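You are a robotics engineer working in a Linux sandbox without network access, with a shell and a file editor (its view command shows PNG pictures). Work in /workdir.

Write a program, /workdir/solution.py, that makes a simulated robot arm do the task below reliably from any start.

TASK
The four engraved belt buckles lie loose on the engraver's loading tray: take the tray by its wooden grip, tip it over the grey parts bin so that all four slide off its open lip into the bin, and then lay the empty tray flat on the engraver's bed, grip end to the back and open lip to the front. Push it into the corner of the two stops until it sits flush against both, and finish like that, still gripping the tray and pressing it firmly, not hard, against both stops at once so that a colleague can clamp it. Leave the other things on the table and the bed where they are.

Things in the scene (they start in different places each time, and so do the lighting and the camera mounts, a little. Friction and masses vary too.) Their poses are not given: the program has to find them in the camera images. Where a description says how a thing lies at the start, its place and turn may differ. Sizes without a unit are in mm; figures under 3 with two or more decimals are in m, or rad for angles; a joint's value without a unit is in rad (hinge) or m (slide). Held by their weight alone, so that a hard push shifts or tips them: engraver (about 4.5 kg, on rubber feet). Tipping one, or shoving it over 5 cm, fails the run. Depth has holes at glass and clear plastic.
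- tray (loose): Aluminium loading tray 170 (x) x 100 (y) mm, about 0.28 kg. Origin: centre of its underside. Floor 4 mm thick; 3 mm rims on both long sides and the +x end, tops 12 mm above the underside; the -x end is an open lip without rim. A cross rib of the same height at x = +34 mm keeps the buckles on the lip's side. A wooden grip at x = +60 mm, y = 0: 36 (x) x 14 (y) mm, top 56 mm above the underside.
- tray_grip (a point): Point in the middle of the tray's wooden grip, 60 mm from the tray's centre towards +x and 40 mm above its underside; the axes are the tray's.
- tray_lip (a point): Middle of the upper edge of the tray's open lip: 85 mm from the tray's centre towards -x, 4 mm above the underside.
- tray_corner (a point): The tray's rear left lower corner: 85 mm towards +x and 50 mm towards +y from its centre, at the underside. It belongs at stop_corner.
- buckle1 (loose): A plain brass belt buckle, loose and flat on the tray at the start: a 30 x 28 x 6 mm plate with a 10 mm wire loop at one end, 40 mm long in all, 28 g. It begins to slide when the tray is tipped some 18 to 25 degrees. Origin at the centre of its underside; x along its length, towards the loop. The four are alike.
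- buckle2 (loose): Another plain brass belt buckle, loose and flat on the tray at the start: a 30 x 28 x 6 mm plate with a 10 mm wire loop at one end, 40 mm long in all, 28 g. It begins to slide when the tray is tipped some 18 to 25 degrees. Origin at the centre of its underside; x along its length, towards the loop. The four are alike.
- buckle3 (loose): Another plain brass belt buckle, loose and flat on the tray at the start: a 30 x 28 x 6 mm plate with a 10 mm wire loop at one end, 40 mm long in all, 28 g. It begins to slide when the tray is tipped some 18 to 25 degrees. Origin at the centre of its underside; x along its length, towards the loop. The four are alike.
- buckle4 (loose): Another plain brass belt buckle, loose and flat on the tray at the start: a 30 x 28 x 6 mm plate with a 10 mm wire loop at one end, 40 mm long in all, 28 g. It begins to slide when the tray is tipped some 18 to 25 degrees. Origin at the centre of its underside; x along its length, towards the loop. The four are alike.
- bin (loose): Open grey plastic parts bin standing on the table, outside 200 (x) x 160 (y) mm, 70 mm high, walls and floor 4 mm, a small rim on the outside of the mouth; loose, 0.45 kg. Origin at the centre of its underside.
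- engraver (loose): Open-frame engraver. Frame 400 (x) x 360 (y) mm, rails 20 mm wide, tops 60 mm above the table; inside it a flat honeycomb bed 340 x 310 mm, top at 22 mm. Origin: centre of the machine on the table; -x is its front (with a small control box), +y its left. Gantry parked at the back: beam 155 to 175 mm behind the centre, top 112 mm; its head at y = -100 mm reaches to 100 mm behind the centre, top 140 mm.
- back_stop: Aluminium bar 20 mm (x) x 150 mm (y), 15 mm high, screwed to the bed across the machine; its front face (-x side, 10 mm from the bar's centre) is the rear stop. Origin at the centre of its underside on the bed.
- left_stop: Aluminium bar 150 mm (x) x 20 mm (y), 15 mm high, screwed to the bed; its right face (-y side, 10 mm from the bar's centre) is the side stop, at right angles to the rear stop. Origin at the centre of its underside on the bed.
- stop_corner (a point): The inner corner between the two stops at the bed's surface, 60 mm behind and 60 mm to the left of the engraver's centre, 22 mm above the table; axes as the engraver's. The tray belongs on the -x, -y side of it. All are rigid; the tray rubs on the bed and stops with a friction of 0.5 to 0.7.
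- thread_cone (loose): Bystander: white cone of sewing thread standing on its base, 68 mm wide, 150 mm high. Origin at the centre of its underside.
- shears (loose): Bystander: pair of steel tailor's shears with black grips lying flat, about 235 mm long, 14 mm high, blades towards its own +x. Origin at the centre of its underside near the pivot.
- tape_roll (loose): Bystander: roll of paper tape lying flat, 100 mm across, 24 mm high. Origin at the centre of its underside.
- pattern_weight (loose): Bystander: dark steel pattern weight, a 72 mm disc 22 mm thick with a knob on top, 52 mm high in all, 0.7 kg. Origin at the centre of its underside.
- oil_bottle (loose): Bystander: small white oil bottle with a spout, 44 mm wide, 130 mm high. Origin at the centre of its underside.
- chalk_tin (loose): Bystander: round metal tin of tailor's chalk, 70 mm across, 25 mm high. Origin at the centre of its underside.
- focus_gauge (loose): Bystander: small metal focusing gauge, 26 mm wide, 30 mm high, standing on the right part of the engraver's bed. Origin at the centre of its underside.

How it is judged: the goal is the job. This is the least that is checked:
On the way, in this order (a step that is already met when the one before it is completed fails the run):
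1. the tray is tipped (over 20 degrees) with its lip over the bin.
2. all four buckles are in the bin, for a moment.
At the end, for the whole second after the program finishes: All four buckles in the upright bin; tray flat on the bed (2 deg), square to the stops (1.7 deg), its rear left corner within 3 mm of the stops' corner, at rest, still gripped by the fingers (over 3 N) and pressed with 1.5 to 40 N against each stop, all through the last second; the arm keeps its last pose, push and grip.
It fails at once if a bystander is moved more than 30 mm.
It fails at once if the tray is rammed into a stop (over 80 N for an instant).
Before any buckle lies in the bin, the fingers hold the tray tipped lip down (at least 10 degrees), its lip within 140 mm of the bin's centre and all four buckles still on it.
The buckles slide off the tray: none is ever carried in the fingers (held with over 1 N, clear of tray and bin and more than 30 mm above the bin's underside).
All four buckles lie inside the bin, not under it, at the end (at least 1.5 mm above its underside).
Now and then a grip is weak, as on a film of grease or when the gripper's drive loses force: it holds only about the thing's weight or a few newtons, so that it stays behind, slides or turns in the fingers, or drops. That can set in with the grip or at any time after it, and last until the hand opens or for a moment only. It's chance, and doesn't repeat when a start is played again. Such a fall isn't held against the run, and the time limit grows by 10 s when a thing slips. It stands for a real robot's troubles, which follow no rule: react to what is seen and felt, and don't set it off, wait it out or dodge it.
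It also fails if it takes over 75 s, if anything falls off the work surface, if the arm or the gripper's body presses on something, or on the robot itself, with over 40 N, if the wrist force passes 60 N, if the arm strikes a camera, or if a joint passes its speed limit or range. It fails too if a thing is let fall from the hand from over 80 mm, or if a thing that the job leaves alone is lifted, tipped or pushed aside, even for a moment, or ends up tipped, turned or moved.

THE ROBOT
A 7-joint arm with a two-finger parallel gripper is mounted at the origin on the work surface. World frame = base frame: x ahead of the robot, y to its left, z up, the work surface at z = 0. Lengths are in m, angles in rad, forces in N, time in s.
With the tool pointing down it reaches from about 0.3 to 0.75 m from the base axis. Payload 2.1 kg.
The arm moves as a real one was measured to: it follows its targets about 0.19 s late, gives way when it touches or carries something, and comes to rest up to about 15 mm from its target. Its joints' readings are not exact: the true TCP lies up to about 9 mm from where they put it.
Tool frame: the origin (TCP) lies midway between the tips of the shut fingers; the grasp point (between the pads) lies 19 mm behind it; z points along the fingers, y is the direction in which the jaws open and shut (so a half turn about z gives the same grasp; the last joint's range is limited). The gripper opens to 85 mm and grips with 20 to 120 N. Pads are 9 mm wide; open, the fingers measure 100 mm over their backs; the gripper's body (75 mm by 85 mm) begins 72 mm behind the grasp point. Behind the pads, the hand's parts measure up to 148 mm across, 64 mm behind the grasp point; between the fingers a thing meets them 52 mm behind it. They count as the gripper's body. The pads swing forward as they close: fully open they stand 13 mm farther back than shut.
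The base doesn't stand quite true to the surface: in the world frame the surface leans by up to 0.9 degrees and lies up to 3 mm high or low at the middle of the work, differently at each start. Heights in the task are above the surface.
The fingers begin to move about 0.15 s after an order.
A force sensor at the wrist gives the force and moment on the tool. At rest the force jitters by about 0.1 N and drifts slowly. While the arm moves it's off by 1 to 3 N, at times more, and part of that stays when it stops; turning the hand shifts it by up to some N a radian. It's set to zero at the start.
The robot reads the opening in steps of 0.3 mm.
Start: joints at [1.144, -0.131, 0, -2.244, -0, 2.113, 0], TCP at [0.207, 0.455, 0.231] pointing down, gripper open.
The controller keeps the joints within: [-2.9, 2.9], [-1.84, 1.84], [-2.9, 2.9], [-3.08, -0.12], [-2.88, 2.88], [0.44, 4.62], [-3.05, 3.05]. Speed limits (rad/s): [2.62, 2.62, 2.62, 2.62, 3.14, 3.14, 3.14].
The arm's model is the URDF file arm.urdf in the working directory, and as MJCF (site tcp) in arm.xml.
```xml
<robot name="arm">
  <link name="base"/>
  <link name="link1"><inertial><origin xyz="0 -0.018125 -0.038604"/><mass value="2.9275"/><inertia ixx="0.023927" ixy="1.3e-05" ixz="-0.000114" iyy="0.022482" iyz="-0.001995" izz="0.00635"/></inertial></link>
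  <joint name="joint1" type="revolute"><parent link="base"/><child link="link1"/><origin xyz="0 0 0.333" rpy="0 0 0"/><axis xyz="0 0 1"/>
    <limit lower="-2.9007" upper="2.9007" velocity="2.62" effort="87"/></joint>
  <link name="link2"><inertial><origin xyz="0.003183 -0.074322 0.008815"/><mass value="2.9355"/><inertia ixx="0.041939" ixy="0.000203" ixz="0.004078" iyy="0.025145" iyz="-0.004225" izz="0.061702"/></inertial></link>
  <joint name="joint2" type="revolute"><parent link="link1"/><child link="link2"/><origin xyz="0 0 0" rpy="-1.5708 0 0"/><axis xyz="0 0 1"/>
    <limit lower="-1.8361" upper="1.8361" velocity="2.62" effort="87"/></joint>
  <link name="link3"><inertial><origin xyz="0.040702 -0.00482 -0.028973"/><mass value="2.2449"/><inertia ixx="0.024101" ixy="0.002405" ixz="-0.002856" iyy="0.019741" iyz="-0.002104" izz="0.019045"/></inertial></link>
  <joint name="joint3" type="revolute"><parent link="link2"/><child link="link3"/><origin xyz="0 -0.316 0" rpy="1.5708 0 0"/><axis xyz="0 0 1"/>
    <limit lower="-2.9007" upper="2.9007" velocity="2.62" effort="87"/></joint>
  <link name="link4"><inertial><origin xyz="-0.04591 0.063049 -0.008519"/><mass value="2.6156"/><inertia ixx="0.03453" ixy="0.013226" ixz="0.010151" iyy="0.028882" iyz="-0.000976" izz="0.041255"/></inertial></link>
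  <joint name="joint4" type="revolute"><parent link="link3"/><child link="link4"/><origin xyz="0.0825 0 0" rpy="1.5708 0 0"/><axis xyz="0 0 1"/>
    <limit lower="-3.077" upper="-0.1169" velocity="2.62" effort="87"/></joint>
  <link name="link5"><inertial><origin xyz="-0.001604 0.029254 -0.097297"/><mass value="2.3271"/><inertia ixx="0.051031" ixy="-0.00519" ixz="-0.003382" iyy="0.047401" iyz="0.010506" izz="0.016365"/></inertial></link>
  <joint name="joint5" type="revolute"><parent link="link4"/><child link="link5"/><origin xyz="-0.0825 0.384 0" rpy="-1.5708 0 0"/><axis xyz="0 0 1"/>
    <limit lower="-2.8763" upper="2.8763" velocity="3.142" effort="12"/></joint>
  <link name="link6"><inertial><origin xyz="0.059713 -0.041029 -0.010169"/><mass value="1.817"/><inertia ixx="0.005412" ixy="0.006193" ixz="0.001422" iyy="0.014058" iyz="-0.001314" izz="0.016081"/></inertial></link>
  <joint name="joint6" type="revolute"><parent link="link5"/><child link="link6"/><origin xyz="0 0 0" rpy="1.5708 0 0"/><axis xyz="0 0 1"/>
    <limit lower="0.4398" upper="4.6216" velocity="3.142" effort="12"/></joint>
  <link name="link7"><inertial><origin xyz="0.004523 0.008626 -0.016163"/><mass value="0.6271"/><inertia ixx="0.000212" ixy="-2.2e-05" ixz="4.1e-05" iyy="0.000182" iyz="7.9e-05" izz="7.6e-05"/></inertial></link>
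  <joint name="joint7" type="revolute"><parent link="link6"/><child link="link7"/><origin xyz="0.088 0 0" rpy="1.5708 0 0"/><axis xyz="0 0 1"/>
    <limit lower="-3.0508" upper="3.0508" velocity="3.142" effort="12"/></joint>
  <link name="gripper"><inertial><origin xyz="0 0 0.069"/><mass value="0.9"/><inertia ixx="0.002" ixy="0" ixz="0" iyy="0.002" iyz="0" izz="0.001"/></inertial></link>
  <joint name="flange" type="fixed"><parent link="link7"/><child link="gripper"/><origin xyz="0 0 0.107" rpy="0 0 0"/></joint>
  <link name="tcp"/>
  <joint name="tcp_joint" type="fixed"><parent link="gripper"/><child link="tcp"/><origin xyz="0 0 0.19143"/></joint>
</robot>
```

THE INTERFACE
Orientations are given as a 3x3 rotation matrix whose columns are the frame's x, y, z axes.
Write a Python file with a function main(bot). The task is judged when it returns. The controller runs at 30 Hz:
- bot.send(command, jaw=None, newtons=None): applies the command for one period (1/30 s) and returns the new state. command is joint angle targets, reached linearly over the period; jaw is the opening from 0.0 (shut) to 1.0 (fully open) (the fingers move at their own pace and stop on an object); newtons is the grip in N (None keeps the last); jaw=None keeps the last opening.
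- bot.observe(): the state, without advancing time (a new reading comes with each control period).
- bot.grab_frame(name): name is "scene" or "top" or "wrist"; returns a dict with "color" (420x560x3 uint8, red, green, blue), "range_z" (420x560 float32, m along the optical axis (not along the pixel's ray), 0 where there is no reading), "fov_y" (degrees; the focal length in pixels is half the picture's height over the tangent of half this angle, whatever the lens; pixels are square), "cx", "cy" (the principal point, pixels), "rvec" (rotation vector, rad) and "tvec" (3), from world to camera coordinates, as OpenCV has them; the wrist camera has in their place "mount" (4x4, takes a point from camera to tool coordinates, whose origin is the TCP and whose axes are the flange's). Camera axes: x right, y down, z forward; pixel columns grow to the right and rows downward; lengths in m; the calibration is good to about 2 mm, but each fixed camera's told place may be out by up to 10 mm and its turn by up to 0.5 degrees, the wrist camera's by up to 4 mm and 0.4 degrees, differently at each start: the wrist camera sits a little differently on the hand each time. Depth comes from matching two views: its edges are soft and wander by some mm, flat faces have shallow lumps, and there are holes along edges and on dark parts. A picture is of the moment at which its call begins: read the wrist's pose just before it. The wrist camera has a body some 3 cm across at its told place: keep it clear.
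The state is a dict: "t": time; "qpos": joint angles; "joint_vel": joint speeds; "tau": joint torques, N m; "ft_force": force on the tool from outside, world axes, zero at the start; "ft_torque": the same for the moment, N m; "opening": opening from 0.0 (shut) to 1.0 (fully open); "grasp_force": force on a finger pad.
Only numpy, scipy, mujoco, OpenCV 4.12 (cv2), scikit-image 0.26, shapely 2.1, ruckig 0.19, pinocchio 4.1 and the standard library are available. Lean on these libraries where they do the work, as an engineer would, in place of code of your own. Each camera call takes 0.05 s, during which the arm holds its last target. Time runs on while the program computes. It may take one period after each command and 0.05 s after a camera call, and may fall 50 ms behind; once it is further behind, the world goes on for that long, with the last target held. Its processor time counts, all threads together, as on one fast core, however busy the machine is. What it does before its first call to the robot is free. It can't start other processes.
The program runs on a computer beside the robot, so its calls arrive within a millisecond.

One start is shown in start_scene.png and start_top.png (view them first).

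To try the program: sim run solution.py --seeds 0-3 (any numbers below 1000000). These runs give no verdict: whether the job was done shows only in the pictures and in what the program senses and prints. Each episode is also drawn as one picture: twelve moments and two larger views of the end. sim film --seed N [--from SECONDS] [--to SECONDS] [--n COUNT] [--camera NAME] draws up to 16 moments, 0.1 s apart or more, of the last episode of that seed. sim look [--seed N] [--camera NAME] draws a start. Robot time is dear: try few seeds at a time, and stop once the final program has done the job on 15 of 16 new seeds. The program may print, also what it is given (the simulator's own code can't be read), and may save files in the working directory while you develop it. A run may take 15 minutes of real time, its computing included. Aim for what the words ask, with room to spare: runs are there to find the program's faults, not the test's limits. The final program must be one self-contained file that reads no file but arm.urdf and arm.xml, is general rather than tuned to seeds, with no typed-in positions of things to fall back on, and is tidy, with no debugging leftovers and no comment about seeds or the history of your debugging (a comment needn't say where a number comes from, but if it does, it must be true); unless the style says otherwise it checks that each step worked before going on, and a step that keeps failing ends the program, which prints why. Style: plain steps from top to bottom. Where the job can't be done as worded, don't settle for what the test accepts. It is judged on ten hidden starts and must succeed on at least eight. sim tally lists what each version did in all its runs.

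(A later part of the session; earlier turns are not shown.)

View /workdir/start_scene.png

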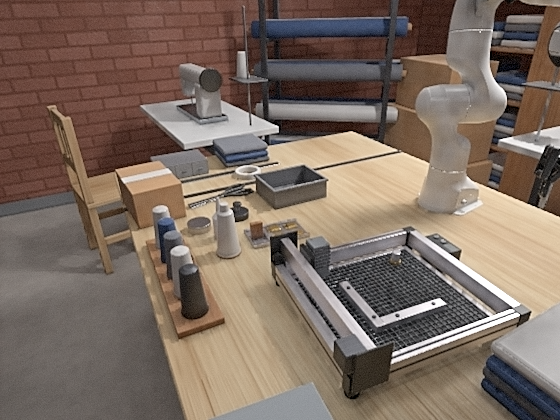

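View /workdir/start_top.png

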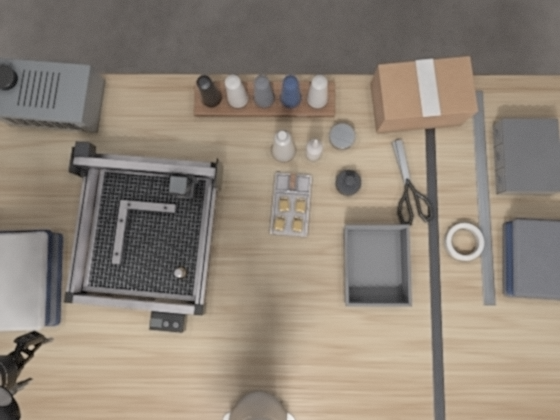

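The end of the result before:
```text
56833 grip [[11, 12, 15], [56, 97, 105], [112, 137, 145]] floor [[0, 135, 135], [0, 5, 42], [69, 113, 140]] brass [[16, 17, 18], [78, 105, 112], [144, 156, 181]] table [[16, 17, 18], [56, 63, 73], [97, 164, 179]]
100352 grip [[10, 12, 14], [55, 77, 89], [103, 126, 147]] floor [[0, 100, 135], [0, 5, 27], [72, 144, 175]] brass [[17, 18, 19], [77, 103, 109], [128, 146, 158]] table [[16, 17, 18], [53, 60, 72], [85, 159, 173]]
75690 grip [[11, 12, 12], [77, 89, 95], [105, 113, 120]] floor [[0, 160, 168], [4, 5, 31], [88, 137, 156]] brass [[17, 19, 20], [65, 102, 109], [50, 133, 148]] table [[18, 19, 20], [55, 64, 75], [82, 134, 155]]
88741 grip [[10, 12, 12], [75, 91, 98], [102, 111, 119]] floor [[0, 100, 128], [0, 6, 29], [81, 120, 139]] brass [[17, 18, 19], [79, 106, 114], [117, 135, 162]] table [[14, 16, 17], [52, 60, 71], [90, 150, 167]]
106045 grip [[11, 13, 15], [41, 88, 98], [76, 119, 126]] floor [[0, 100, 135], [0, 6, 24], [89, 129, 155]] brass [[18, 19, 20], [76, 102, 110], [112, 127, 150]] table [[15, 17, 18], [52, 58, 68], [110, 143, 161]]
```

```bash
cd /workdir; cat > solution.py <<'E'
"""Empty the loading tray into the parts bin, then press it into the corner of the engraver's stops.

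The top camera gives the layout, the wrist camera the exact places and the tray's seat in the
fingers, and the force sensor guides the tray into the corner. If the tray slips, it is put down,
found again and taken anew. The steps are in main(), at the end.
"""
from collections import deque

import cv2
import mujoco
import numpy as np
from numpy.linalg import inv, norm
from scipy import ndimage, optimize
from scipy.spatial.distance import cdist
from scipy.spatial.transform import Rotation

cv2.setNumThreads(1)

DT = 1 / 30
CAMERA_TIME = 0.05
ATTEMPTS = 5
WRIST_TURN = 2.98           # the farthest the last joint is asked to turn
JAW_AJAR = 0.45             # clears the grip by 12 mm a side and keeps the hand narrow
GRIP_FORCE = 100
PRESS_FORCE = 14            # against each stop
PAD = 0.019                 # from the fingertips back to the middle of the pads
SENSOR = 0.255              # from the fingertips back to the point the sensed moment acts about
HOVER = 0.19                # fingertips at this height pass over everything on the table
LOW, MIDDLE, HIGH = 0.025, 0.095, 0.175     # heights to carry the tray at
GREY, COLOURED = 45, 70     # saturation: bare metal is below the first, brass and the grip above the second
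UP = np.array([0.0, 0.0, 1.0])


class Failed(Exception):
    """The job cannot go on."""


class Mishap(Exception):
    """A step went wrong, but the tray can be put down and taken anew."""


# ---------------------------------------------------------------- geometry

def pose(x=0.0, y=0.0, z=0.0, yaw=0.0, pitch=0.0, roll=0.0):
    frame = np.eye(4)
    frame[:3, :3] = Rotation.from_euler("ZYX", [yaw, pitch, roll]).as_matrix()
    frame[:3, 3] = x, y, z
    return frame


def coords(frame, near_yaw=0.0):
    """The inverse of pose(), with the yaw within half a turn of near_yaw."""
    yaw, pitch, roll = Rotation.from_matrix(frame[:3, :3]).as_euler("ZYX")
    return np.r_[frame[:3, 3], near_yaw + wrap(yaw - near_yaw), pitch, roll]


def place_of(frame, near_yaw=0.0):
    """A frame's (x, y, yaw)."""
    return coords(frame, near_yaw)[[0, 1, 3]]


def wrap(angle):
    return (angle + np.pi) % (2 * np.pi) - np.pi


def apply(frame, points):
    return np.asarray(points) @ frame[:3, :3].T + frame[:3, 3]


def angle_between(a, b):
    return np.arccos(np.clip(a @ b, -1, 1))


def box(x, y, half_x, half_y, at_x=0.0, at_y=0.0):
    return (abs(x - at_x) < half_x) & (abs(y - at_y) < half_y)


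def grid(*axes):
    return np.stack(np.meshgrid(*axes, indexing="ij"), -1).reshape(-1, len(axes))


def onto_plane(frame, plane):
    """The frame, dropped and tilted onto a plane given as (point, upward normal)."""
    point, normal = plane
    x_axis = np.cross(frame[:3, 1], normal)
    x_axis /= norm(x_axis)
    result = np.eye(4)
    result[:3, :3] = np.c_[x_axis, np.cross(normal, x_axis), normal]
    result[:3, 3] = frame[:3, 3] - normal * ((frame[:3, 3] - point) @ normal)
    return result


def fit_plane(points, up, max_tilt, tolerance):
    """The best-supported plane within max_tilt of facing up, as (point, normal); None if there is none."""
    if len(points) < 200:
        return None
    points = points[np.random.default_rng(0).integers(len(points), size=2500)]
    a, b, c = points[:900].reshape(3, -1, 3)
    normals = np.cross(b - a, c - a)
    normals /= norm(normals, axis=1, keepdims=True) + 1e-12
    support = (abs(points[-600:] @ normals.T - (a * normals).sum(1)) < tolerance).sum(0)
    support[abs(normals @ up) < np.cos(max_tilt)] = 0
    if support.max() < 60:
        return None
    point, normal = a[support.argmax()], normals[support.argmax()]
    for _ in range(4):
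        near = points[abs((points - point) @ normal) < tolerance]
        point, normal = near.mean(0), np.linalg.eigh(np.cov(near.T))[1][:, 0]
    return point, normal * np.sign(normal @ up)


DOWN = pose(roll=np.pi)                         # a tool that points down a frame's z axis
GRASP = pose(0.058, 0, 0.018)                   # the fingertips, in the tray's frame
LIP = pose(-0.085)                              # the lip's lower edge, in the tray's frame
NEAR_CORNER = pose(-0.085 - 0.012, -0.05 - 0.012)   # where the tray is laid, in the frame of the stops' corner
TRAY_CORNERS = grid((-0.085, 0.085), (-0.05, 0.05), (0.0,))


# ---------------------------------------------------------------- seeing

class View:
    """One picture, as coloured points in the world."""

    def __init__(self, picture, tool=None, stride=1):
        depth = picture["range_z"]
        focal = depth.shape[0] / 2 / np.tan(np.radians(picture["fov_y"]) / 2)
        if tool is None:
            to_camera = np.eye(4)
            to_camera[:3, :3] = Rotation.from_rotvec(np.ravel(picture["rvec"])).as_matrix()
            to_camera[:3, 3] = np.ravel(picture["tvec"])
            camera = inv(to_camera)
        else:
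            camera = tool @ picture["mount"]
        rows, cols = stride * np.array(np.nonzero(depth[::stride, ::stride] > 0))
        z = depth[rows, cols, None]
        self.points = apply(camera, np.c_[np.c_[cols - picture["cx"], rows - picture["cy"]] / focal * z, z])
        self.hue, self.saturation, _ = cv2.cvtColor(picture["color"], cv2.COLOR_RGB2HSV)[rows, cols].T

    def within(self, frame):
        """The points' x, y and z in another frame."""
        return apply(inv(frame), self.points).T


class HeightMap:
    """Heights of a view's points above the xy plane of a frame."""

    def __init__(self, view, frame, xs, ys, cell, ceiling):
        self.frame, self.cell, self.corner = frame, cell, np.array([xs[0], ys[0]])
        shape = round((xs[1] - xs[0]) / cell), round((ys[1] - ys[0]) / cell)
        points = view.within(frame).T
        cells = np.rint((points[:, :2] - self.corner) / cell).astype(int)
        used = np.flatnonzero(((cells >= 0) & (cells < shape)).all(1) & (points[:, 2] < ceiling))
        used = used[np.argsort(points[used, 2])]
        highest = np.full(shape, -1)
        highest[tuple(cells[used].T)] = used
        gap, nearest = ndimage.distance_transform_edt(highest < 0, return_indices=True)
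        highest = highest[tuple(nearest)]
        self.seen = gap < 2
        self.height = points[highest, 2].astype(np.float32)
        self.saturation = view.saturation[highest]

    def level(self, x, y):
        """The world height of the map's plane."""
        point, normal = self.frame[:3, 3], self.frame[:3, 2]
        return point[2] - (np.array([x, y]) - point[:2]) @ normal[:2] / normal[2]

    def paint(self, frame, half_x, half_y, height):
        """Set the height in a rectangle about a frame."""
        xy = np.moveaxis(np.indices(self.height.shape), 0, -1) * self.cell + self.corner
        local = apply(inv(frame) @ self.frame, np.dstack([xy, np.zeros_like(self.height)]))
        self.height[box(local[..., 0], local[..., 1], half_x, half_y)] = height

    def locate(self, layers, shape, reach, yaws):
        """Where a shape fits best, as (pose, score up to 1).

        shape(x, y) gives, for each layer, where in the thing's own frame it is set and where it is not."""
        n = int(reach / self.cell)
        u, v = np.meshgrid(*[self.cell * np.arange(-n, n + 1)] * 2, indexing="ij")
        layers = [layer.astype(np.float32) for layer in layers]
        padded = [np.pad(layer, n) for layer in layers]

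        def kernels(yaw):
            c, s = np.cos(yaw), np.sin(yaw)
            return [np.float32(on / on.sum() - off / off.sum()) for on, off in shape(c * u + s * v, c * v - s * u)]

        best = -np.inf
        for yaw in yaws:
            score = sum(cv2.matchTemplate(layer, k, cv2.TM_CCORR) for layer, k in zip(padded, kernels(yaw)))
            if score.max() > best:
                best, cell = score.max(), np.unravel_index(score.argmax(), score.shape)
                start = np.r_[self.corner + self.cell * np.array(cell), yaw]

        terms = [(cv2.GaussianBlur(layer, (0, 0), 1.0), np.c_[u[k != 0], v[k != 0]], k[k != 0])
                 for layer, k in zip(layers, kernels(0.0))]

        def misfit(p):
            turn = np.array([[np.cos(p[2]), np.sin(p[2])], [-np.sin(p[2]), np.cos(p[2])]])
            return -sum(ndimage.map_coordinates(layer, (xy @ turn + p[:2] - self.corner).T / self.cell, order=1)
                        @ weights for layer, xy, weights in terms)

        simplex = start + np.vstack([np.zeros(3), np.diag([self.cell, self.cell, 0.02])])
        fit = optimize.minimize(misfit, start, method="Nelder-Mead",
                                options=dict(initial_simplex=simplex, xatol=2e-4, fatol=1e-3, maxfev=100))
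        return self.frame @ pose(fit.x[0], fit.x[1], 0, fit.x[2]), -fit.fun / len(layers)


def bin_shape(x, y):
    rim = box(x, y, 0.104, 0.084) & ~box(x, y, 0.092, 0.072)
    inside = box(x, y, 0.085, 0.065) & ~box(x, y, 0.06, 0.04)
    outside = box(x, y, 0.125, 0.105) & ~box(x, y, 0.112, 0.092)
    return [(rim, inside | outside)]


def engraver_shape(x, y):
    rails = box(x, y, 0.2, 0.18) & ~box(x, y, 0.18, 0.16)
    inside = box(x, y, 0.173, 0.153) & ~box(x, y, 0.15, 0.13)
    outside = box(x, y, 0.225, 0.205) & ~box(x, y, 0.207, 0.187)
    gantry = box(x, y, 0.01, 0.18, 0.165) | box(x, y, 0.03, 0.02, 0.13, -0.1)
    return [(rails, inside | outside), (gantry, box(x, y, 0.14, 0.18, -0.06))]


def stop_bars(x, y, margin=0.0):
    """The two stops, about their inner corner."""
    return (box(x, y, 0.01 + margin, 0.075 + margin, 0.01, -0.055)
            | box(x, y, 0.075 + margin, 0.01 + margin, -0.075, 0.01))


def stops_shape(x, y):
    return [(stop_bars(x, y), stop_bars(x, y, 0.01) & ~stop_bars(x, y))]


def tray_shape(x, y):
    """The tray from afar: a rectangle with the grip standing on it."""
    tray = box(x, y, 0.085, 0.05)
    return [(tray & ~box(x, y, 0.073, 0.038), box(x, y, 0.1, 0.065) & ~box(x, y, 0.087, 0.052)),
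            (box(x, y, 0.018, 0.007, 0.06), tray & ~box(x, y, 0.028, 0.017, 0.06))]


def tray_relief(x, y):
    """The tray from near: its rims and its rib."""
    def ridges(half):
        return (box(x, abs(y), 0.085, half, 0, 0.0485) | box(x, y, half, 0.05, 0.0835)
                | box(x, y, half, 0.05, 0.034))
    return [(ridges(0.002), ridges(0.008) & ~ridges(0.004))]


def required(name, found, least, error=Failed):
    frame, score = found
    if score < least:
        raise error(f"cannot find the {name} (best fit {score:.2f})")
    return frame


def map_table(view):
    x, y, z = view.points.T
    plane = fit_plane(view.points[box(x, y, 0.33, 0.6, 0.43) & (abs(z) < 0.04)], UP, 0.06, 0.004)
    if plane is None:
        raise Failed("the table does not show in the top camera")
    return HeightMap(view, onto_plane(np.eye(4), plane), (0.0, 0.88), (-0.68, 0.68), 0.004, ceiling=0.2)


def find_bin(table):
    rim = (table.height > 0.04) & (table.height < 0.09)
    return required("bin", table.locate([rim], bin_shape, 0.165, np.radians(range(-90, 90, 5))), 0.35)


def find_engraver(table):
    layers = [table.height > 0.045, table.height > 0.085]
    return required("engraver", table.locate(layers, engraver_shape, 0.305, np.radians(range(-45, 46, 3))), 0.55)


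def find_tray(table):
    ground = cv2.morphologyEx(cv2.blur(table.height, (3, 3)), cv2.MORPH_OPEN, np.ones((11, 11)))
    grey = (table.saturation < 35) & (table.height < 0.025)
    peak = (table.height - ground > 0.025) & (table.height < 0.075)
    return required("tray", table.locate([grey, peak], tray_shape, 0.12, np.radians(range(-180, 180, 6))), 0.45)


def measure_corner(view, guess):
    """The stops' inner corner on the bed, from a wrist view."""
    x, y, z = view.within(guess)
    bed = fit_plane(view.points[box(x, y, 0.11, 0.11, -0.06, -0.05) & (abs(z) < 0.035)], guess[:3, 2], 0.1, 0.003)
    if bed is None:
        raise Failed("the engraver's bed does not show in the wrist camera")
    near = HeightMap(view, onto_plane(guess, bed), (-0.19, 0.07), (-0.17, 0.07), 0.002, ceiling=0.03)
    tops = np.clip((near.height - 0.011) / 0.004, 0, 1) * near.seen
    corner = required("stops", near.locate([tops], stops_shape, 0.165, np.radians(range(-6, 7, 2))), 0.35)
    # The camera sees into the honeycomb, so the bed's height is taken from the stops' tops.
    x, y, z = view.within(corner)
    return corner @ pose(z=np.median(z[stop_bars(x, y, -0.004) & (z < 0.03)]) - 0.015)


def measure_tray(view, guess):
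    """The tray's pose near a guess, from a wrist view, as (pose, score)."""
    x, y, z = view.within(guess)
    grey = view.points[box(x, y, 0.08, 0.042) & (abs(z) < 0.03) & (view.saturation < GREY)]
    floor = fit_plane(grey, guess[:3, 2], 0.3, 0.0012)
    if floor is None:
        return guess, 0.0
    near = HeightMap(view, onto_plane(guess, floor), (-0.13, 0.13), (-0.095, 0.095), 0.0015, ceiling=0.012)
    raised = np.clip(near.height / 0.005, 0, 1) * near.seen
    frame, score = near.locate([raised], tray_relief, 0.11, np.radians(range(-9, 10, 3)))
    return frame @ pose(z=-0.004), score


def search_tray(view, table, around):
    """A tray lying any way round, level or leaning, near a point: its grip, then the floor it stands on."""
    height = view.within(table.frame)[2]
    nearby = (norm(view.points[:, :2] - around[:2], axis=1) < 0.22) & (height < 0.2)
    wood = view.points[nearby & (height > 0.032) & (view.hue < 16) & (view.saturation > COLOURED)]
    best = None, 0.0
    if len(wood) < 30:
        return best
    wood = wood[::len(wood) // 500 + 1]
    grip = wood[(cdist(wood, wood) < 0.02).sum(1).argmax()]
    grey = view.points[(view.saturation < GREY) & (norm(view.points - grip, axis=1) < 0.13)]
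    for _ in range(4):
        floor = fit_plane(grey, UP, 1.1, 0.0015)
        if floor is None:
            break
        grey = grey[abs((grey - floor[0]) @ floor[1]) > 0.002]
        if not 0.01 < (grip - floor[0]) @ floor[1] < 0.056:
            continue
        near = HeightMap(view, onto_plane(pose(*grip), floor), (-0.17, 0.17), (-0.17, 0.17), 0.004, ceiling=0.065)
        layers = [(abs(near.height - 0.004) < 0.0065) & near.seen, (near.height > 0.03) & (near.saturation > GREY)]
        guess = near.locate(layers, tray_shape, 0.12, np.radians(range(-180, 180, 6)))[0]
        best = max(best, measure_tray(view, guess), key=lambda found: found[1])
    return best


def buckles_on(view, tray):
    """How many buckles' worth of brass shows on the tray."""
    near = HeightMap(view, tray, (-0.085, 0.03), (-0.046, 0.046), 0.002, ceiling=0.02)
    brass = near.seen & (near.height > 0.007) & (near.saturation > COLOURED)
    return brass.sum() * near.cell ** 2 / (0.03 * 0.028)


def buckles_in(view, bin_pose):
    """How many buckles' worth of brass shows in the bin; they may hide one another."""
    near = HeightMap(view, bin_pose, (-0.096, 0.096), (-0.076, 0.076), 0.004, ceiling=0.08)
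    return (near.seen & (near.saturation > COLOURED)).sum() * near.cell ** 2 / (0.03 * 0.028)


# ---------------------------------------------------------------- planning

def in_reach(places, nearest):
    """Whether the hand can hold the tray at each (x, y, yaw)."""
    x, y, yaw = np.moveaxis(places, -1, 0)
    grip = x + 1j * y + GRASP[0, 3] * np.exp(1j * yaw)
    return (abs(grip) > nearest) & (abs(grip) < 0.77) & (abs(np.angle(grip) - yaw) < WRIST_TURN + 0.1)


def clearance(table, places, height):
    """Room around the tray and the hand, for the level tray at each (x, y, yaw) at a height above the table."""
    tray = grid(np.linspace(-0.085, 0.085, 9), np.linspace(-0.05, 0.05, 5))
    hand = grid(np.linspace(0.02, 0.1, 3), np.linspace(-0.06, 0.06, 5))
    origin = table.frame[:2, 3] + table.corner
    centres, turns = (places[..., :2] - origin) @ [[1], [1j]], np.exp(1j * places[..., 2:])
    room = np.inf
    for footprint, level in (tray, height - 0.011), (hand, height + 0.07):
        distance = ndimage.distance_transform_edt(table.height < level) * table.cell
        cells = (centres + turns * (footprint @ [1, 1j])) / table.cell
        i = np.rint(cells.real).astype(int).clip(0, distance.shape[0] - 1)
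        j = np.rint(cells.imag).astype(int).clip(0, distance.shape[1] - 1)
        room = np.minimum(room, distance[i, j].min(-1))
    return room


def plan_carry(table, start, goal, heights):
    """Waypoints for the level tray between two (x, y, yaw), at the lowest height that has a free way."""
    ends, margin = np.array([start, goal]), (0.15, 0.12, 0.3)
    vias = np.random.default_rng(0).uniform(ends.min(0) - margin, ends.max(0) + margin, (700, 3))
    vias = np.vstack([ends.mean(0), vias[in_reach(vias, 0.32)]])
    u = np.linspace(0, 1, 24)[:, None, None]
    paths = np.concatenate([start + u * (vias - start), vias + u * (goal - vias)])
    steps = np.diff(paths, axis=0)
    travel = np.hypot(norm(steps[..., :2], axis=-1), 0.13 * steps[..., 2])
    for height in heights:
        room = clearance(table, paths, height)
        least = np.clip(min(room[0, 0], room[-1, 0]) - 0.004, 0.004, 0.018)
        free = (room.min(0) >= least) & in_reach(paths[6:], 0.3).all(0)
        if free.any():
            cost = (travel * (1 + 400 * np.clip(0.03 - room[1:], 0, None))).sum(0)
            via = vias[np.where(free, cost, np.inf).argmin()]
            return [(x, y, table.level(x, y) + height, yaw) for x, y, yaw in (start, via, goal)]
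    raise Failed("there is no free way to carry the tray")


def plan_pour(bin_pose, corner):
    """The tray's yaw for pouring, and how far from the bin's centre its lip is clear of the wall.

    The tray comes over the side that faces the engraver, as squarely as the arm's reach allows."""
    x, y, bin_yaw = place_of(bin_pose)
    towards = np.arctan2(corner[1, 3] - y, corner[0, 3] - x)
    side = bin_yaw + np.pi / 2 * np.round((towards - bin_yaw) / (np.pi / 2))
    for skew in np.radians([0, -8, 8, -16, 16, -24, 24, -32, 32]):
        yaw = side + skew
        clear = 0.1 * abs(np.cos(yaw - bin_yaw)) + 0.08 * abs(np.sin(yaw - bin_yaw)) + 0.028
        places = np.array([(x + d * np.cos(yaw), y + d * np.sin(yaw), yaw) for d in (0.085, clear + 0.085)])
        if in_reach(places, 0.335).all() and abs(np.arctan2(y, x) - yaw) < WRIST_TURN - 0.4:
            return yaw, clear
    raise Failed("the bin is out of reach")


def plan_resting_place(table, corner, place):
    """The free spot nearest to an (x, y, yaw), on the table or by the stops, as the pose of a tray lying there."""
    shifts = np.arange(-0.3, 0.301, 0.015)
    spots = place + grid(shifts, shifts, (0.0, -0.5, 0.5))
    spots = spots[(clearance(table, spots, LOW) > 0.01) & in_reach(spots, 0.31)]
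    spots = np.vstack([place_of(corner @ NEAR_CORNER), spots])
    nearest = norm((spots - place) * (1, 1, 0.15), axis=1).argmin()
    x, y, yaw = spots[nearest]
    return pose(x, y, table.level(x, y), yaw) if nearest else corner @ NEAR_CORNER


def within_wrist_range(frame):
    """pose() arguments for the hand at a frame, with a yaw that the last joint can reach."""
    place = coords(frame)
    bearing = np.arctan2(place[1], place[0])
    place[3] = bearing + np.clip(wrap(place[3] - bearing), -WRIST_TURN, WRIST_TURN)
    return place


# ---------------------------------------------------------------- moving

class Arm:
    """Cartesian moves, with an outer loop that takes up the arm's lag, sag and stiction."""

    DELAY, GAIN, INTEGRAL_GAIN = 0.105, 0.5, 1.3
    LAG = np.array([0.067, 0.12, 0.067, 0.116, 0.06, 0.09, 0.086])
    INERTIA = np.array([0.007, 0.01, 0.006, 0.007, 0.001, 0.002, 0.0015])
    STICTION = np.array([0.005, 0.005, 0.006, 0.007, 0.022, 0.008, 0.016])

    def __init__(self, bot):
        self.model = mujoco.MjModel.from_xml_path("arm.xml")
        self.data = mujoco.MjData(self.model)
        self.low, self.high = self.model.jnt_range.T + [[0.03], [-0.03]]
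        self.bot = bot
        self.state = bot.observe()
        self.command = self.state["qpos"].copy()
        self.trim = np.zeros(7)
        self.aim_here()

    def fk(self, q):
        self.data.qpos[:] = q
        mujoco.mj_kinematics(self.model, self.data)
        frame = np.eye(4)
        frame[:3, :3], frame[:3, 3] = self.data.site_xmat[0].reshape(3, 3), self.data.site_xpos[0]
        return frame

    def ik(self, tool, q):
        """Joints near q for a tool pose; the spare freedom keeps the elbow upright."""
        jacobian = np.zeros((6, 7))
        for _ in range(2):
            now = self.fk(q)
            error = np.r_[tool[:3, 3] - now[:3, 3], cv2.Rodrigues(tool[:3, :3] @ now[:3, :3].T)[0].ravel()]
            mujoco.mj_comPos(self.model, self.data)
            mujoco.mj_jacSite(self.model, self.data, jacobian[:3], jacobian[3:], 0)
            upright = -0.05 * q[2] * np.eye(7)[2]
            q = q + upright + jacobian.T @ np.linalg.solve(jacobian @ jacobian.T + 1e-5 * np.eye(6),
                                                           error - jacobian @ upright)
        return np.clip(q, self.low, self.high)

    @property
    def tool(self):
        return self.fk(self.state["qpos"])

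    @property
    def yaw(self):
        """The hand's heading, counted through whole turns."""
        return self.aim[0] + self.aim[2] - self.aim[6]

    def look(self, stride=1):
        self.state = self.bot.observe()
        return View(self.bot.grab_frame("wrist"), self.tool, stride)

    def aim_here(self):
        """Take the joints' present angles as those they ought to have."""
        self.aim, self.speed = self.state["qpos"].copy(), np.zeros(7)
        self.trail = deque([(self.state["t"], self.aim)], maxlen=8)

    def send(self, command, **grip):
        self.command = np.clip(command, self.low, self.high)
        self.state = self.bot.send(self.command, **grip)

    def lean(self, command):
        """One period without the outer loop, so that the arm gives way to what it touches."""
        self.send(command)
        self.aim_here()

    def track(self, aim, elapsed=DT, **grip):
        """One period of following aim."""
        speed = (aim - self.aim) / elapsed
        acceleration = (speed - self.speed) / elapsed
        self.aim, self.speed = aim, speed
        times, aims = zip(*self.trail)
        due = [np.interp(self.state["t"] - self.DELAY, times, joint) for joint in np.transpose(aims)]
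        error = due - self.state["qpos"]
        self.trim = np.clip(self.trim + self.INTEGRAL_GAIN * DT * np.clip(error, -0.015, 0.015), -0.06, 0.06)
        lead = self.LAG * speed + self.INERTIA * acceleration + self.STICTION * np.tanh(speed / 0.03)
        self.send(aim + lead + self.GAIN * error + self.trim, **grip)
        self.trail.append((self.state["t"], aim))

    def wait(self, seconds, watch=None, **grip):
        until = self.state["t"] + seconds
        while self.state["t"] < until:
            if watch:
                watch()
            self.track(self.aim, **grip)

    def halt(self):
        speed = self.speed
        for share in np.linspace(1, 0, 8)[1:]:
            self.track(self.aim + share * speed * DT)

    def move(self, waypoints, to_tool=DOWN, speed=0.45, turn=1.6, watch=None, max_force=22, **grip):
        """Lead a frame, in which the tool is at to_tool, through waypoints given as pose() arguments.

        The legs are minimum-jerk moves that overlap. watch() is called each period and returns the time it took."""
        start = coords(self.fk(self.aim) @ inv(to_tool), self.yaw)
        legs = np.diff([start] + [np.r_[w, np.zeros(6 - len(w))] for w in waypoints], axis=0)
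        effort = np.maximum(norm(legs[:, :3], axis=1) / speed, norm(legs[:, 3:], axis=1) / turn)
        lengths = np.hypot(1.875 * effort, 0.5)
        begins = np.r_[0, np.cumsum(lengths[:-1] - 0.35 * np.minimum(lengths[:-1], lengths[1:]))]
        clock, force = 0.0, self.state["ft_force"]
        while clock < begins[-1] + lengths[-1]:
            elapsed = DT + (watch() if watch else 0.0)
            clock += elapsed
            u = np.clip((clock - begins) / lengths, 0, 1)
            here = start + (u ** 3 * (10 - 15 * u + 6 * u * u)) @ legs
            self.track(self.ik(pose(*here) @ to_tool, self.aim), elapsed, **grip)
            if norm(self.state["ft_force"] - force) > max_force:
                self.aim_here()
                raise Mishap("the hand met something in its way")

    def rise(self, by, **pace):
        self.move([coords(pose(z=by) @ self.fk(self.aim) @ DOWN, self.yaw)], **pace)


class Hold:
    """The tray in the fingers: where it sits, and a watch on its staying there."""

    def __init__(self, arm):
        self.arm, self.next_look = arm, 0.0
        self.to_tool = self.taken = GRASP @ DOWN        # the tool in the tray's frame: now, and when gripped

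    @property
    def tray(self):
        return self.arm.tool @ inv(self.to_tool)

    @property
    def pads(self):
        """The middle of the pads in the tray's frame."""
        return apply(self.to_tool, (0, 0, -PAD))

    def sense(self):
        """Update the tray's pose in the hand from its floor and its rib; False if it is not in the hand."""
        view = self.arm.look(stride=3)
        points = view.within(self.arm.tool @ DOWN).T[view.saturation < GREY]
        points = points[(abs(points[:, 1]) < 0.042) & (points[:, 2] < 0.012) & (norm(points, axis=1) < 0.11)]
        floor = fit_plane(points, UP, 1.45, 0.0012)
        if floor is None or not 0.08 < self.arm.state["opening"] < 0.25:
            return False
        tray = onto_plane(pose(z=PAD), floor) @ pose(-self.pads[0], 0, -0.004)
        x, y, z = apply(inv(tray), points).T
        rib = box(x, abs(y), 0.02, 0.011, 0.03, 0.031) & (abs(z - 0.0105) < 0.003)
        if rib.sum() > 10:
            tray = tray @ pose(np.median(x[rib]) - 0.034)
        self.to_tool = inv(tray) @ DOWN
        return True

    def glance(self):
        """Sense the tray a few times a second; returns the time this took."""
        if self.arm.state["t"] < self.next_look:
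            return 0.0
        self.next_look = self.arm.state["t"] + 0.25
        if not self.sense():
            raise Mishap("the tray has left the fingers")
        return CAMERA_TIME

    def slip(self):
        """How the tray has slipped, in words; None while it sits as it was taken."""
        turned = angle_between(self.to_tool[:3, 2], self.taken[:3, 2])
        slid = norm(self.pads - apply(self.taken, (0, 0, -PAD)))
        if turned > 0.1 or slid > 0.007:
            return f"the tray has turned {np.degrees(turned):.0f} degrees and slid {slid * 1000:.0f} mm in the fingers"
        return None

    def watch(self):
        if self.arm.state["grasp_force"] < 0.3 * GRIP_FORCE:
            raise Mishap("the grip has lost its force")
        took = self.glance()
        if self.slip():
            raise Mishap(self.slip())
        return took

    def move(self, waypoints, about=np.eye(4), watch=None, **pace):
        """Lead the tray, or a frame fixed in it, through waypoints."""
        self.arm.move(waypoints, inv(about) @ self.to_tool, watch=watch or self.watch, **pace)

    def carry(self, table, goal, heights, speed):
        """Lift the tray, level it and carry it to an (x, y, yaw); returns the world height it arrives at."""
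        tray = self.tray
        route = plan_carry(table, place_of(tray, self.arm.yaw), goal, heights)
        if tray[2, 2] < np.cos(0.08):
            self.arm.rise(max(route[0][2] - apply(tray, TRAY_CORNERS)[:, 2].min(), 0.01), speed=0.2, watch=self.watch)
        self.move(route[:1], speed=0.2, turn=0.9)
        self.move(route[1:], speed=speed)
        return route[-1][2]


# ---------------------------------------------------------------- the steps

def look_at_stops(arm, engraver):
    corner = engraver @ pose(0.06, 0.06, 0.022)
    arm.move([within_wrist_range(corner @ pose(-0.01, -0.04, HOVER - 0.022))], speed=0.5)
    arm.wait(0.3)
    return measure_corner(arm.look(), corner)


def look_at_tray(arm, tray):
    """From above the tray: its exact pose, and the number of buckles on it."""
    arm.move([within_wrist_range(tray @ pose(0.045, 0, HOVER))], speed=0.5, turn=1.8, jaw=JAW_AJAR)
    arm.wait(0.3)
    view = arm.look()
    tray = required("tray with the wrist camera", measure_tray(view, tray), 0.25)
    return tray, buckles_on(view, tray)


def take_tray(hold, tray):
    arm = hold.arm
    arm.move([within_wrist_range(tray @ GRASP @ pose(z=0.07))], speed=0.25)
    arm.wait(0.3)
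    tray = required("tray under the fingers", measure_tray(arm.look(), tray), 0.25, Mishap)
    arm.move([within_wrist_range(tray @ GRASP)], speed=0.12, max_force=10)
    arm.wait(0.2)
    for jaw in np.linspace(0.3, 0.1, 12):
        arm.track(arm.aim, jaw=jaw, newtons=GRIP_FORCE)
    arm.wait(0.35, jaw=0.0)
    if not hold.sense():
        raise Mishap("the fingers did not close on the grip")
    hold.taken = hold.to_tool


def pour(hold, table, bin_pose, corner):
    arm = hold.arm
    yaw, clear = plan_pour(bin_pose, corner)

    def lip(out, height, tip):
        return (*(bin_pose[:3, 3] + (out * np.cos(yaw), out * np.sin(yaw), height)), yaw, -np.radians(tip))

    def watch_lip():
        """With its lip in the bin's mouth, even a tray that slips empties into the bin."""
        took = hold.glance()
        x, y, _ = (inv(bin_pose) @ hold.tray @ LIP)[:3, 3]
        if hold.slip() and not box(x, y, 0.096, 0.076):
            raise Mishap(hold.slip())
        return took

    # The loaded tray stays low and goes over the wall lip first, so that a slip does not spill it.
    beside = place_of(pose(*lip(clear, 0, 0)) @ inv(LIP), yaw)
    height = hold.carry(table, beside, (LOW, MIDDLE, HIGH), speed=0.3) - bin_pose[2, 3]
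    if height < 0.09:
        hold.move([lip(clear, 0.095, -17)], LIP, speed=0.2, turn=0.7)
    hold.move([lip(clear - 0.065, max(height, 0.103), -13), lip(0.005, 0.088, 3), lip(0.005, 0.072, 15)],
              LIP, watch_lip, speed=0.25, turn=0.9)
    for tip in 38, 48:
        arm.move([lip(0.005, 0.058, tip)], inv(LIP) @ hold.taken, turn=0.6, watch=hold.glance)
        arm.wait(0.5, hold.glance)
        if buckles_on(arm.look(), hold.tray) < 0.15:
            hold.move([lip(0.02, MIDDLE, 20), lip(0.05, MIDDLE, 0)], LIP, turn=1.3)
            return
    raise Failed("buckles stay on the tray however far it is tipped")


def carry_to_bed(hold, table, corner):
    """Bring the tray to just above the bed, a little short of both stops."""
    spot = corner @ NEAR_CORNER
    if (abs(coords(inv(spot) @ hold.tray)) > (0.025, 0.025, 0.008, 0.12, 0.06, 0.06)).any():
        hold.carry(table, place_of(spot), (MIDDLE, HIGH), speed=0.45)
        hold.move([coords(spot @ pose(z=0.026))], speed=0.22)
    hold.move([coords(spot @ pose(z=0.007))], speed=0.12)
    hold.arm.wait(0.3, hold.watch)


def check_bin(bot, bin_pose):
    if buckles_in(View(bot.grab_frame("top")), bin_pose) < 1:
        raise Failed("the tray is empty, but the buckles are not in the bin")


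def press(hold, corner):
    """Set the tray down, slide it along the side stop to the rear stop, and lean it on both."""
    arm = hold.arm
    readings = []
    for _ in range(6):
        arm.track(arm.aim)
        readings.append((arm.state["ft_force"], arm.state["ft_torque"]))
    free_force, free_moment = np.mean(readings, axis=0)
    middle = pose(0.01, 0, 0.005)           # where the pushes on the bed and the stops cross, in the tray's frame
    to_tool = inv(middle) @ hold.to_tool
    target = coords(inv(corner) @ arm.fk(arm.command) @ inv(to_tool))

    def feel():
        """Along the stops' axes: the tray's push, its moment about the middle, and its offset from the corner."""
        force = free_force - arm.state["ft_force"]
        lever = apply(arm.tool, (0, 0, -SENSOR)) - (hold.tray @ middle)[:3, 3]
        moment = free_moment - arm.state["ft_torque"] + np.cross(lever, force)
        return force @ corner[:3, :3], moment @ corner[:3, :3], coords(inv(corner) @ hold.tray @ pose(0.085, 0.05))

    def push(what, wanted, reached):
        """Work up to a force, turning the tray as its moment and its tilt ask, until reached(force, offset)."""
        until, streak = arm.state["t"] + 6, 0
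        while streak < 4:
            if arm.state["t"] > until:
                raise Mishap(f"the tray does not come to bear on {what}")
            hold.watch()
            force, moment, offset = feel()
            target[:3] += DT * np.clip(0.005 * (wanted - force), -0.022, 0.022)
            target[3:] -= DT * np.clip(0.08 * moment[::-1] + (0.7, 2.5, 2.5) * offset[3:], -0.08, 0.08)
            arm.lean(arm.ik(corner @ pose(*target) @ to_tool, arm.command))
            streak = streak + 1 if reached(force, offset) else 0

    def seated(force, offset, slack):
        return ((abs(force[:2] - PRESS_FORCE) < slack).all() and force[2] < -1
                and (abs(offset) < (0.007, 0.007, 0.005, 0.028, 0.028, 0.028)).all())

    push("the bed", (0, 0, -6), lambda force, offset: force[2] < -3 and offset[2] < 0.005)
    push("the side stop", (0, 9, -4.5), lambda force, offset: force[1] > 6.5 and offset[1] > -0.005)
    push("the rear stop", (PRESS_FORCE + 1, 6.5, -4.5),
         lambda force, offset: force[0] > PRESS_FORCE - 2 and offset[0] > -0.006)
    for _ in range(3):
        push("both stops", (PRESS_FORCE, PRESS_FORCE, -4.5), lambda force, offset: seated(force, offset, 1.2))
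        until = arm.state["t"] + 0.8
        while arm.state["t"] < until:
            hold.watch()
            arm.lean(arm.command)
        force, _, offset = feel()
        if seated(force, offset, 4.0):
            return force
    raise Mishap("the tray does not stay seated")


def put_down(hold, table, corner):
    """Lay a tray that is still between the fingers, however it hangs, on the nearest free spot, and let go."""
    arm = hold.arm
    arm.halt()
    if hold.sense():
        lip = coords(hold.tray @ LIP, arm.yaw)
        place = place_of(pose(*lip[:4]) @ inv(LIP), arm.yaw)
        spot = plan_resting_place(table, corner, place)
        yaw = coords(spot, arm.yaw)[3]
        at_pads = DOWN @ pose(z=PAD)

        def pads_at(tip):
            """The pads' place when the tray stands tipped on its lip at the spot."""
            return apply(spot @ LIP @ pose(pitch=-tip) @ inv(LIP), hold.pads)

        try:
            if norm((place_of(spot, arm.yaw) - place) * (1, 1, 0.15)) > 0.045:
                height = table.level(*place[:2]) + 0.24         # even a tray that hangs straight down clears the bin
                arm.rise(max(height - PAD - arm.tool[2, 3], 0.0), speed=0.3, watch=hold.glance)
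                arm.move([(*pads_at(max(-lip[4], 0))[:2], height, yaw)], at_pads, speed=0.3, watch=hold.glance)
            tip = max(-coords(hold.tray)[4], 0.0)
            tips = np.linspace(tip, 0, 2 + int(tip / 0.4))
            # A light grip lets the tray swing level about its lip.
            arm.move([(*pads_at(t), yaw) for t in tips], at_pads, speed=0.2, max_force=14, newtons=20)
            arm.wait(0.15)
        except Mishap as why:
            print(f"While putting the tray down: {why}.")
            arm.halt()
    arm.wait(0.5, jaw=JAW_AJAR)


def find_tray_again(arm, table):
    """Back away upwards and look for the tray below."""
    lost_at = arm.tool[:3, 3]
    arm.move([coords(arm.fk(arm.aim) @ DOWN @ pose(z=0.06), arm.yaw)], speed=0.2)
    above = pose(lost_at[0], lost_at[1], table.level(*lost_at[:2]) + 0.29, arm.yaw)
    for along in 0.0, -0.1, 0.1:
        place = coords(above @ pose(along), arm.yaw)
        place[:2] *= np.clip(norm(place[:2]), 0.33, 0.7) / norm(place[:2])
        arm.move([place], speed=0.4, jaw=1.0)
        arm.wait(0.3)
        tray, score = search_tray(arm.look(), table, lost_at)
        if score > 0.25:
            return tray
    raise Failed("the tray does not lie where its grip can be taken")


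def do_job(bot):
    arm = Arm(bot)

    # Find everything from above, then measure the stops and the tray from near.
    table = map_table(View(bot.grab_frame("top")))
    bin_from_above, engraver, tray_from_above = find_bin(table), find_engraver(table), find_tray(table)
    corner = look_at_stops(arm, engraver)
    tray, buckles = look_at_tray(arm, tray_from_above)

    # The tray, seen by both cameras, ties the top camera's map to the arm.
    table.paint(tray_from_above, 0.093, 0.058, 0.0)
    table.paint(bin_from_above, 0.1, 0.08, 0.07)
    shift = pose(*(tray - tray_from_above)[:3, 3])
    table.frame, bin_pose = shift @ table.frame, shift @ bin_from_above

    for attempts_left in reversed(range(ATTEMPTS)):
        hold = Hold(arm)
        try:
            take_tray(hold, tray)
            if buckles > 0.3:
                pour(hold, table, bin_pose, corner)
            carry_to_bed(hold, table, corner)
            check_bin(bot, bin_from_above)
            force = press(hold, corner)
            print(f"Done: pressing with {force[0]:.1f} N on the rear stop and {force[1]:.1f} N on the side stop.")
            return
        except Mishap as why:
            print(f"At {arm.state['t']:.1f} s {why}.")
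        put_down(hold, table, corner)
        if attempts_left:
            tray, buckles = look_at_tray(arm, find_tray_again(arm, table))
    raise Failed(f"{ATTEMPTS} attempts went wrong")


def main(bot):
    try:
        do_job(bot)
    except (Failed, Mishap) as why:
        print(f"Stopped: {why}.")
        bot.send(bot.observe()["qpos"])
E
cat > harness.py <<'E'


import pickle as _pk, traceback as _tb, functools as _ft
_main = main
_B = None
FAULT = None
def _wrap(name, show=None):
    f = globals()[name]
    def g(*a, **k):
        _B.mark(name)
        r = f(*a, **k)
        if show: print(f"   {_B.s['t']:.1f} {name}", show(r, *a))
        return r
    globals()[name] = g
_wrap("measure_tray", lambda r, *a: (coords(r[0]).round(3), round(r[1], 2)))
_wrap("required", lambda r, n, f, *a: (n, round(f[1], 2)))
_wrap("plan_carry", lambda r, *a: np.round(r, 3).tolist())
_wrap("plan_resting_place", lambda r, t, c, p: (p.round(3), coords(r).round(3)))
_wrap("buckles_on", lambda r, *a: round(r, 2)); _wrap("buckles_in", lambda r, *a: round(r, 2))
_wrap("press", lambda r, h, c: (r.round(1), (coords(inv(c) @ h.tray @ pose(.085, .05)) * ([1e3] * 3 + [57.3] * 3)).round(2)))
for _n in "take_tray", "pour", "carry_to_bed", "put_down": _wrap(_n, lambda r, h, *a: coords(h.to_tool @ DOWN).round(3))
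class _Bot:
    def __init__(s, b): s.b, s.log, s.fr, s.s, s.marks, s.jaw, s.over, s.fault = b, [], [], None, {}, 1.0, False, None
    def mark(s, n): s.marks.setdefault(n, s.s["t"])
    def weak(s):
        if not s.fault or s.over or s.fault[0] not in s.marks: return False
        t = s.s["t"] - s.marks[s.fault[0]] - s.fault[1]
        if t > 0 and (s.jaw > .3 or t > s.fault[2]): s.over = True
        return t > 0 and not s.over
    def see(s, st):
        s.s = st
        return dict(st, grasp_force=98.) if s.fault and s.fault[4] and st["opening"] > .08 and s.jaw == 0 else st
    def observe(s): return s.see(s.b.observe())
    def send(s, q, jaw=None, newtons=None):
        if jaw is not None: s.jaw = jaw
        st = s.b.send(q, jaw=s.fault[3] if s.weak() else s.jaw, newtons=newtons); s.log.append((np.array(q), st)); return s.see(st)
    def grab_frame(s, n):
        f = s.b.grab_frame(n); s.fr.append((n, s.s, f))
        if len(s.fr) == 1:
            s.tag = int(abs(f["tvec"][0]) * 1e6); s.fault = FAULTS.get(s.tag); print("tag", s.tag, "fault", s.fault)
        return f
def _pack(f):
    f = dict(f); f["color"] = cv2.imencode(".jpg", f["color"], [1, 95])[1]
    f["range_z"] = cv2.imencode(".png", (f["range_z"].clip(0, 6) * 1e4).round().astype("u2"))[1]; return f
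def main(bot):
    global _B
    np.set_printoptions(suppress=True, linewidth=200)
    b = _B = _Bot(bot)
    try: _main(b)
    except Exception: print(_tb.format_exc())
    _pk.dump((b.log, None), open(f"data/run_{b.tag}.pkl", "wb"))
    fr = [(n, s, _pack(f)) for n, s, f in b.fr]
    for i in range(0, 400, 40):
        _pk.dump(fr[i:i + 40], open(f"data/fr_{b.tag}_{i:03d}.pkl", "wb"))
E
cat > mk.sh <<'E'
cat solution.py harness.py > dev.py; echo "FAULTS = ${1:-dict()}" >> dev.py
E
sed -i 's/^exec(.*/exec(open("solution.py").read())/' ld.py
cat > t7.py <<'E'
from ld import *
import time
for tag in (56833,100352,75690,88741,106045):
    log,fr=load(tag);top=View(fr[0][2]);tb=map_table(top);e=find_engraver(tb)
    n,s,f=fr[1];c=measure_corner(View(f,a.fk(s['qpos'])),e@pose(.06,.06,.022))
    n,s,f=fr[2];v=View(f,a.fk(s['qpos']));t0=time.time();tr,sc=search_tray(v,tb,a.fk(s['qpos'])[:3,3]);print(coords(tr),sc,time.time()-t0,buckles_on(v,tr))
    n,s,f=fr[-1]
    class A: state=s;tool=a.fk(s['qpos']);look=lambda s,stride:View(f,A.tool,stride)
    h=Hold(A());h.sense();print('  ',coords(inv(c)@h.tray@pose(.085,.05))*([1e3]*3+[57.3]*3))
E
OPENBLAS_NUM_THREADS=1 python t7.py; sh mk.sh; sim run dev.py --seeds 7-8
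```

```text
[ 0.564 -0.001  0.004  0.326 -0.021 -0.001] 0.5840854644775391 0.32189083099365234 4.295238095238095
   [-4.593 -1.98  -3.09  -0.909  9.362 -7.066]
[ 0.485 -0.005 -0.     1.005 -0.018 -0.033] 0.6190060973167419 0.49709558486938477 4.223809523809524
   [-2.919  1.098  0.537  0.081  0.271 -0.443]
[ 0.523 -0.105  0.     0.061 -0.011 -0.019] 0.6169036626815796 0.8906481266021729 4.29047619047619
   [-3.349 -0.125  0.961 -0.718  0.555 -0.149]
[ 0.626 -0.115 -0.002 -2.757  0.014  0.008] 0.6215882301330566 0.6444728374481201 4.452380952380952
   [-4.463  0.333  1.537 -0.039  0.257 -0.118]
[ 0.603 -0.028  0.01   2.319  0.012 -0.004] 0.613692045211792 0.6697659492492676 4.057142857142857
   [-3.966  1.054 -0.605  0.536  0.711 -0.309]
seed 7: ran (34.28 s, 1.53 s of it while the program computed)
  peaks (forces smoothed over 0.04 s; joint_speed as a share of its limit): {'wrist_N': 19.99, 'joint_speed': 0.58}
  printed:
    tag 83109 fault None
       0.0 required ('bin', np.float64(0.55))
       0.0 required ('engraver', np.float64(0.8))
       0.0 required ('tray', np.float64(0.71))
       2.2 required ('stops', np.float64(0.78))
       4.9 measure_tray (array([ 0.653, -0.103,  0.004, -2.1  ,  0.005,  0.021]), np.float64(0.61))
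       4.9 required ('tray with the wrist camera', np.float64(0.61))
       4.9 buckles_on 4.43
       6.2 measure_tray (array([ 0.651, -0.099,  0.004, -2.1  ,  0.006,  0.024]), np.float64(0.59))
       6.2 required ('tray under the fingers', np.float64(0.59))
       8.4 take_tray [0.059 0.    0.021 0.    0.002 0.003]
       8.4 plan_carry [[0.653, -0.098, 0.099, -2.097], [0.643, -0.155, 0.099, -1.831], [0.441, -0.149, 0.096, 1.493]]
       17.6 buckles_on 0.0
       18.9 pour [ 0.057 -0.     0.021 -0.     0.042 -0.001]
       18.9 plan_carry [[0.437, -0.203, 0.095, 1.482], [0.448, 0.097, 0.099, 0.847], [0.482, 0.295, 0.101, -0.054]]
       23.2 carry_to_bed [ 0.057 -0.     0.021 -0.     0.043 -0.   ]
       23.2 buckles_in 4.17
       32.2 press (array([14.1, 14. , -5.1]), array([-2.85,  0.83,  0.48, -0.79,  0.82, -0.59]))
    Done: pressing with 14.1 N on the rear stop and 14.0 N on the side stop.
seed 8: ran (35.14 s, 1.14 s of it while the program computed)
  peaks (forces smoothed over 0.04 s; joint_speed as a share of its limit): {'wrist_N': 19.94, 'joint_speed': 0.64}
  printed:
    tag 95431 fault None
       0.0 required ('bin', np.float64(0.55))
       0.0 required ('engraver', np.float64(0.81))
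       0.0 required ('tray', np.float64(0.63))
       2.1 required ('stops', np.float64(0.78))
       5.1 measure_tray (array([ 0.546, -0.087,  0.003, -2.299, -0.003,  0.021]), np.float64(0.61))
       5.1 required ('tray with the wrist camera', np.float64(0.61))
       5.1 buckles_on 4.46
       6.3 measure_tray (array([ 0.543, -0.086,  0.003, -2.299, -0.004,  0.022]), np.float64(0.61))
       6.3 required ('tray under the fingers', np.float64(0.61))
       8.6 take_tray [0.059 0.    0.021 0.    0.003 0.002]
       8.6 plan_carry [[0.545, -0.085, 0.028, -2.298], [0.436, -0.065, 0.029, 1.411], [0.427, -0.14, 0.029, 1.491]]
       18.8 buckles_on 0.0
       20.0 pour [ 0.058 -0.     0.021 -0.     0.032 -0.003]
       20.0 plan_carry [[0.424, -0.193, 0.099, 1.482], [0.433, 0.068, 0.099, 0.778], [0.442, 0.33, 0.098, 0.074]]
       24.2 carry_to_bed [ 0.059 -0.     0.021 -0.     0.031 -0.004]
       24.2 buckles_in 4.32
       33.4 press (array([14., 14., -5.]), array([-2.86,  0.88,  0.23, -0.53,  0.85, -0.66]))
    Done: pressing with 14.0 N on the rear stop and 14.0 N on the side stop.
seed 7 drawn, picture: /workdir/pics/film_21_7.png
seed 8 drawn, picture: /workdir/pics/film_21_8.png
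2 run
```

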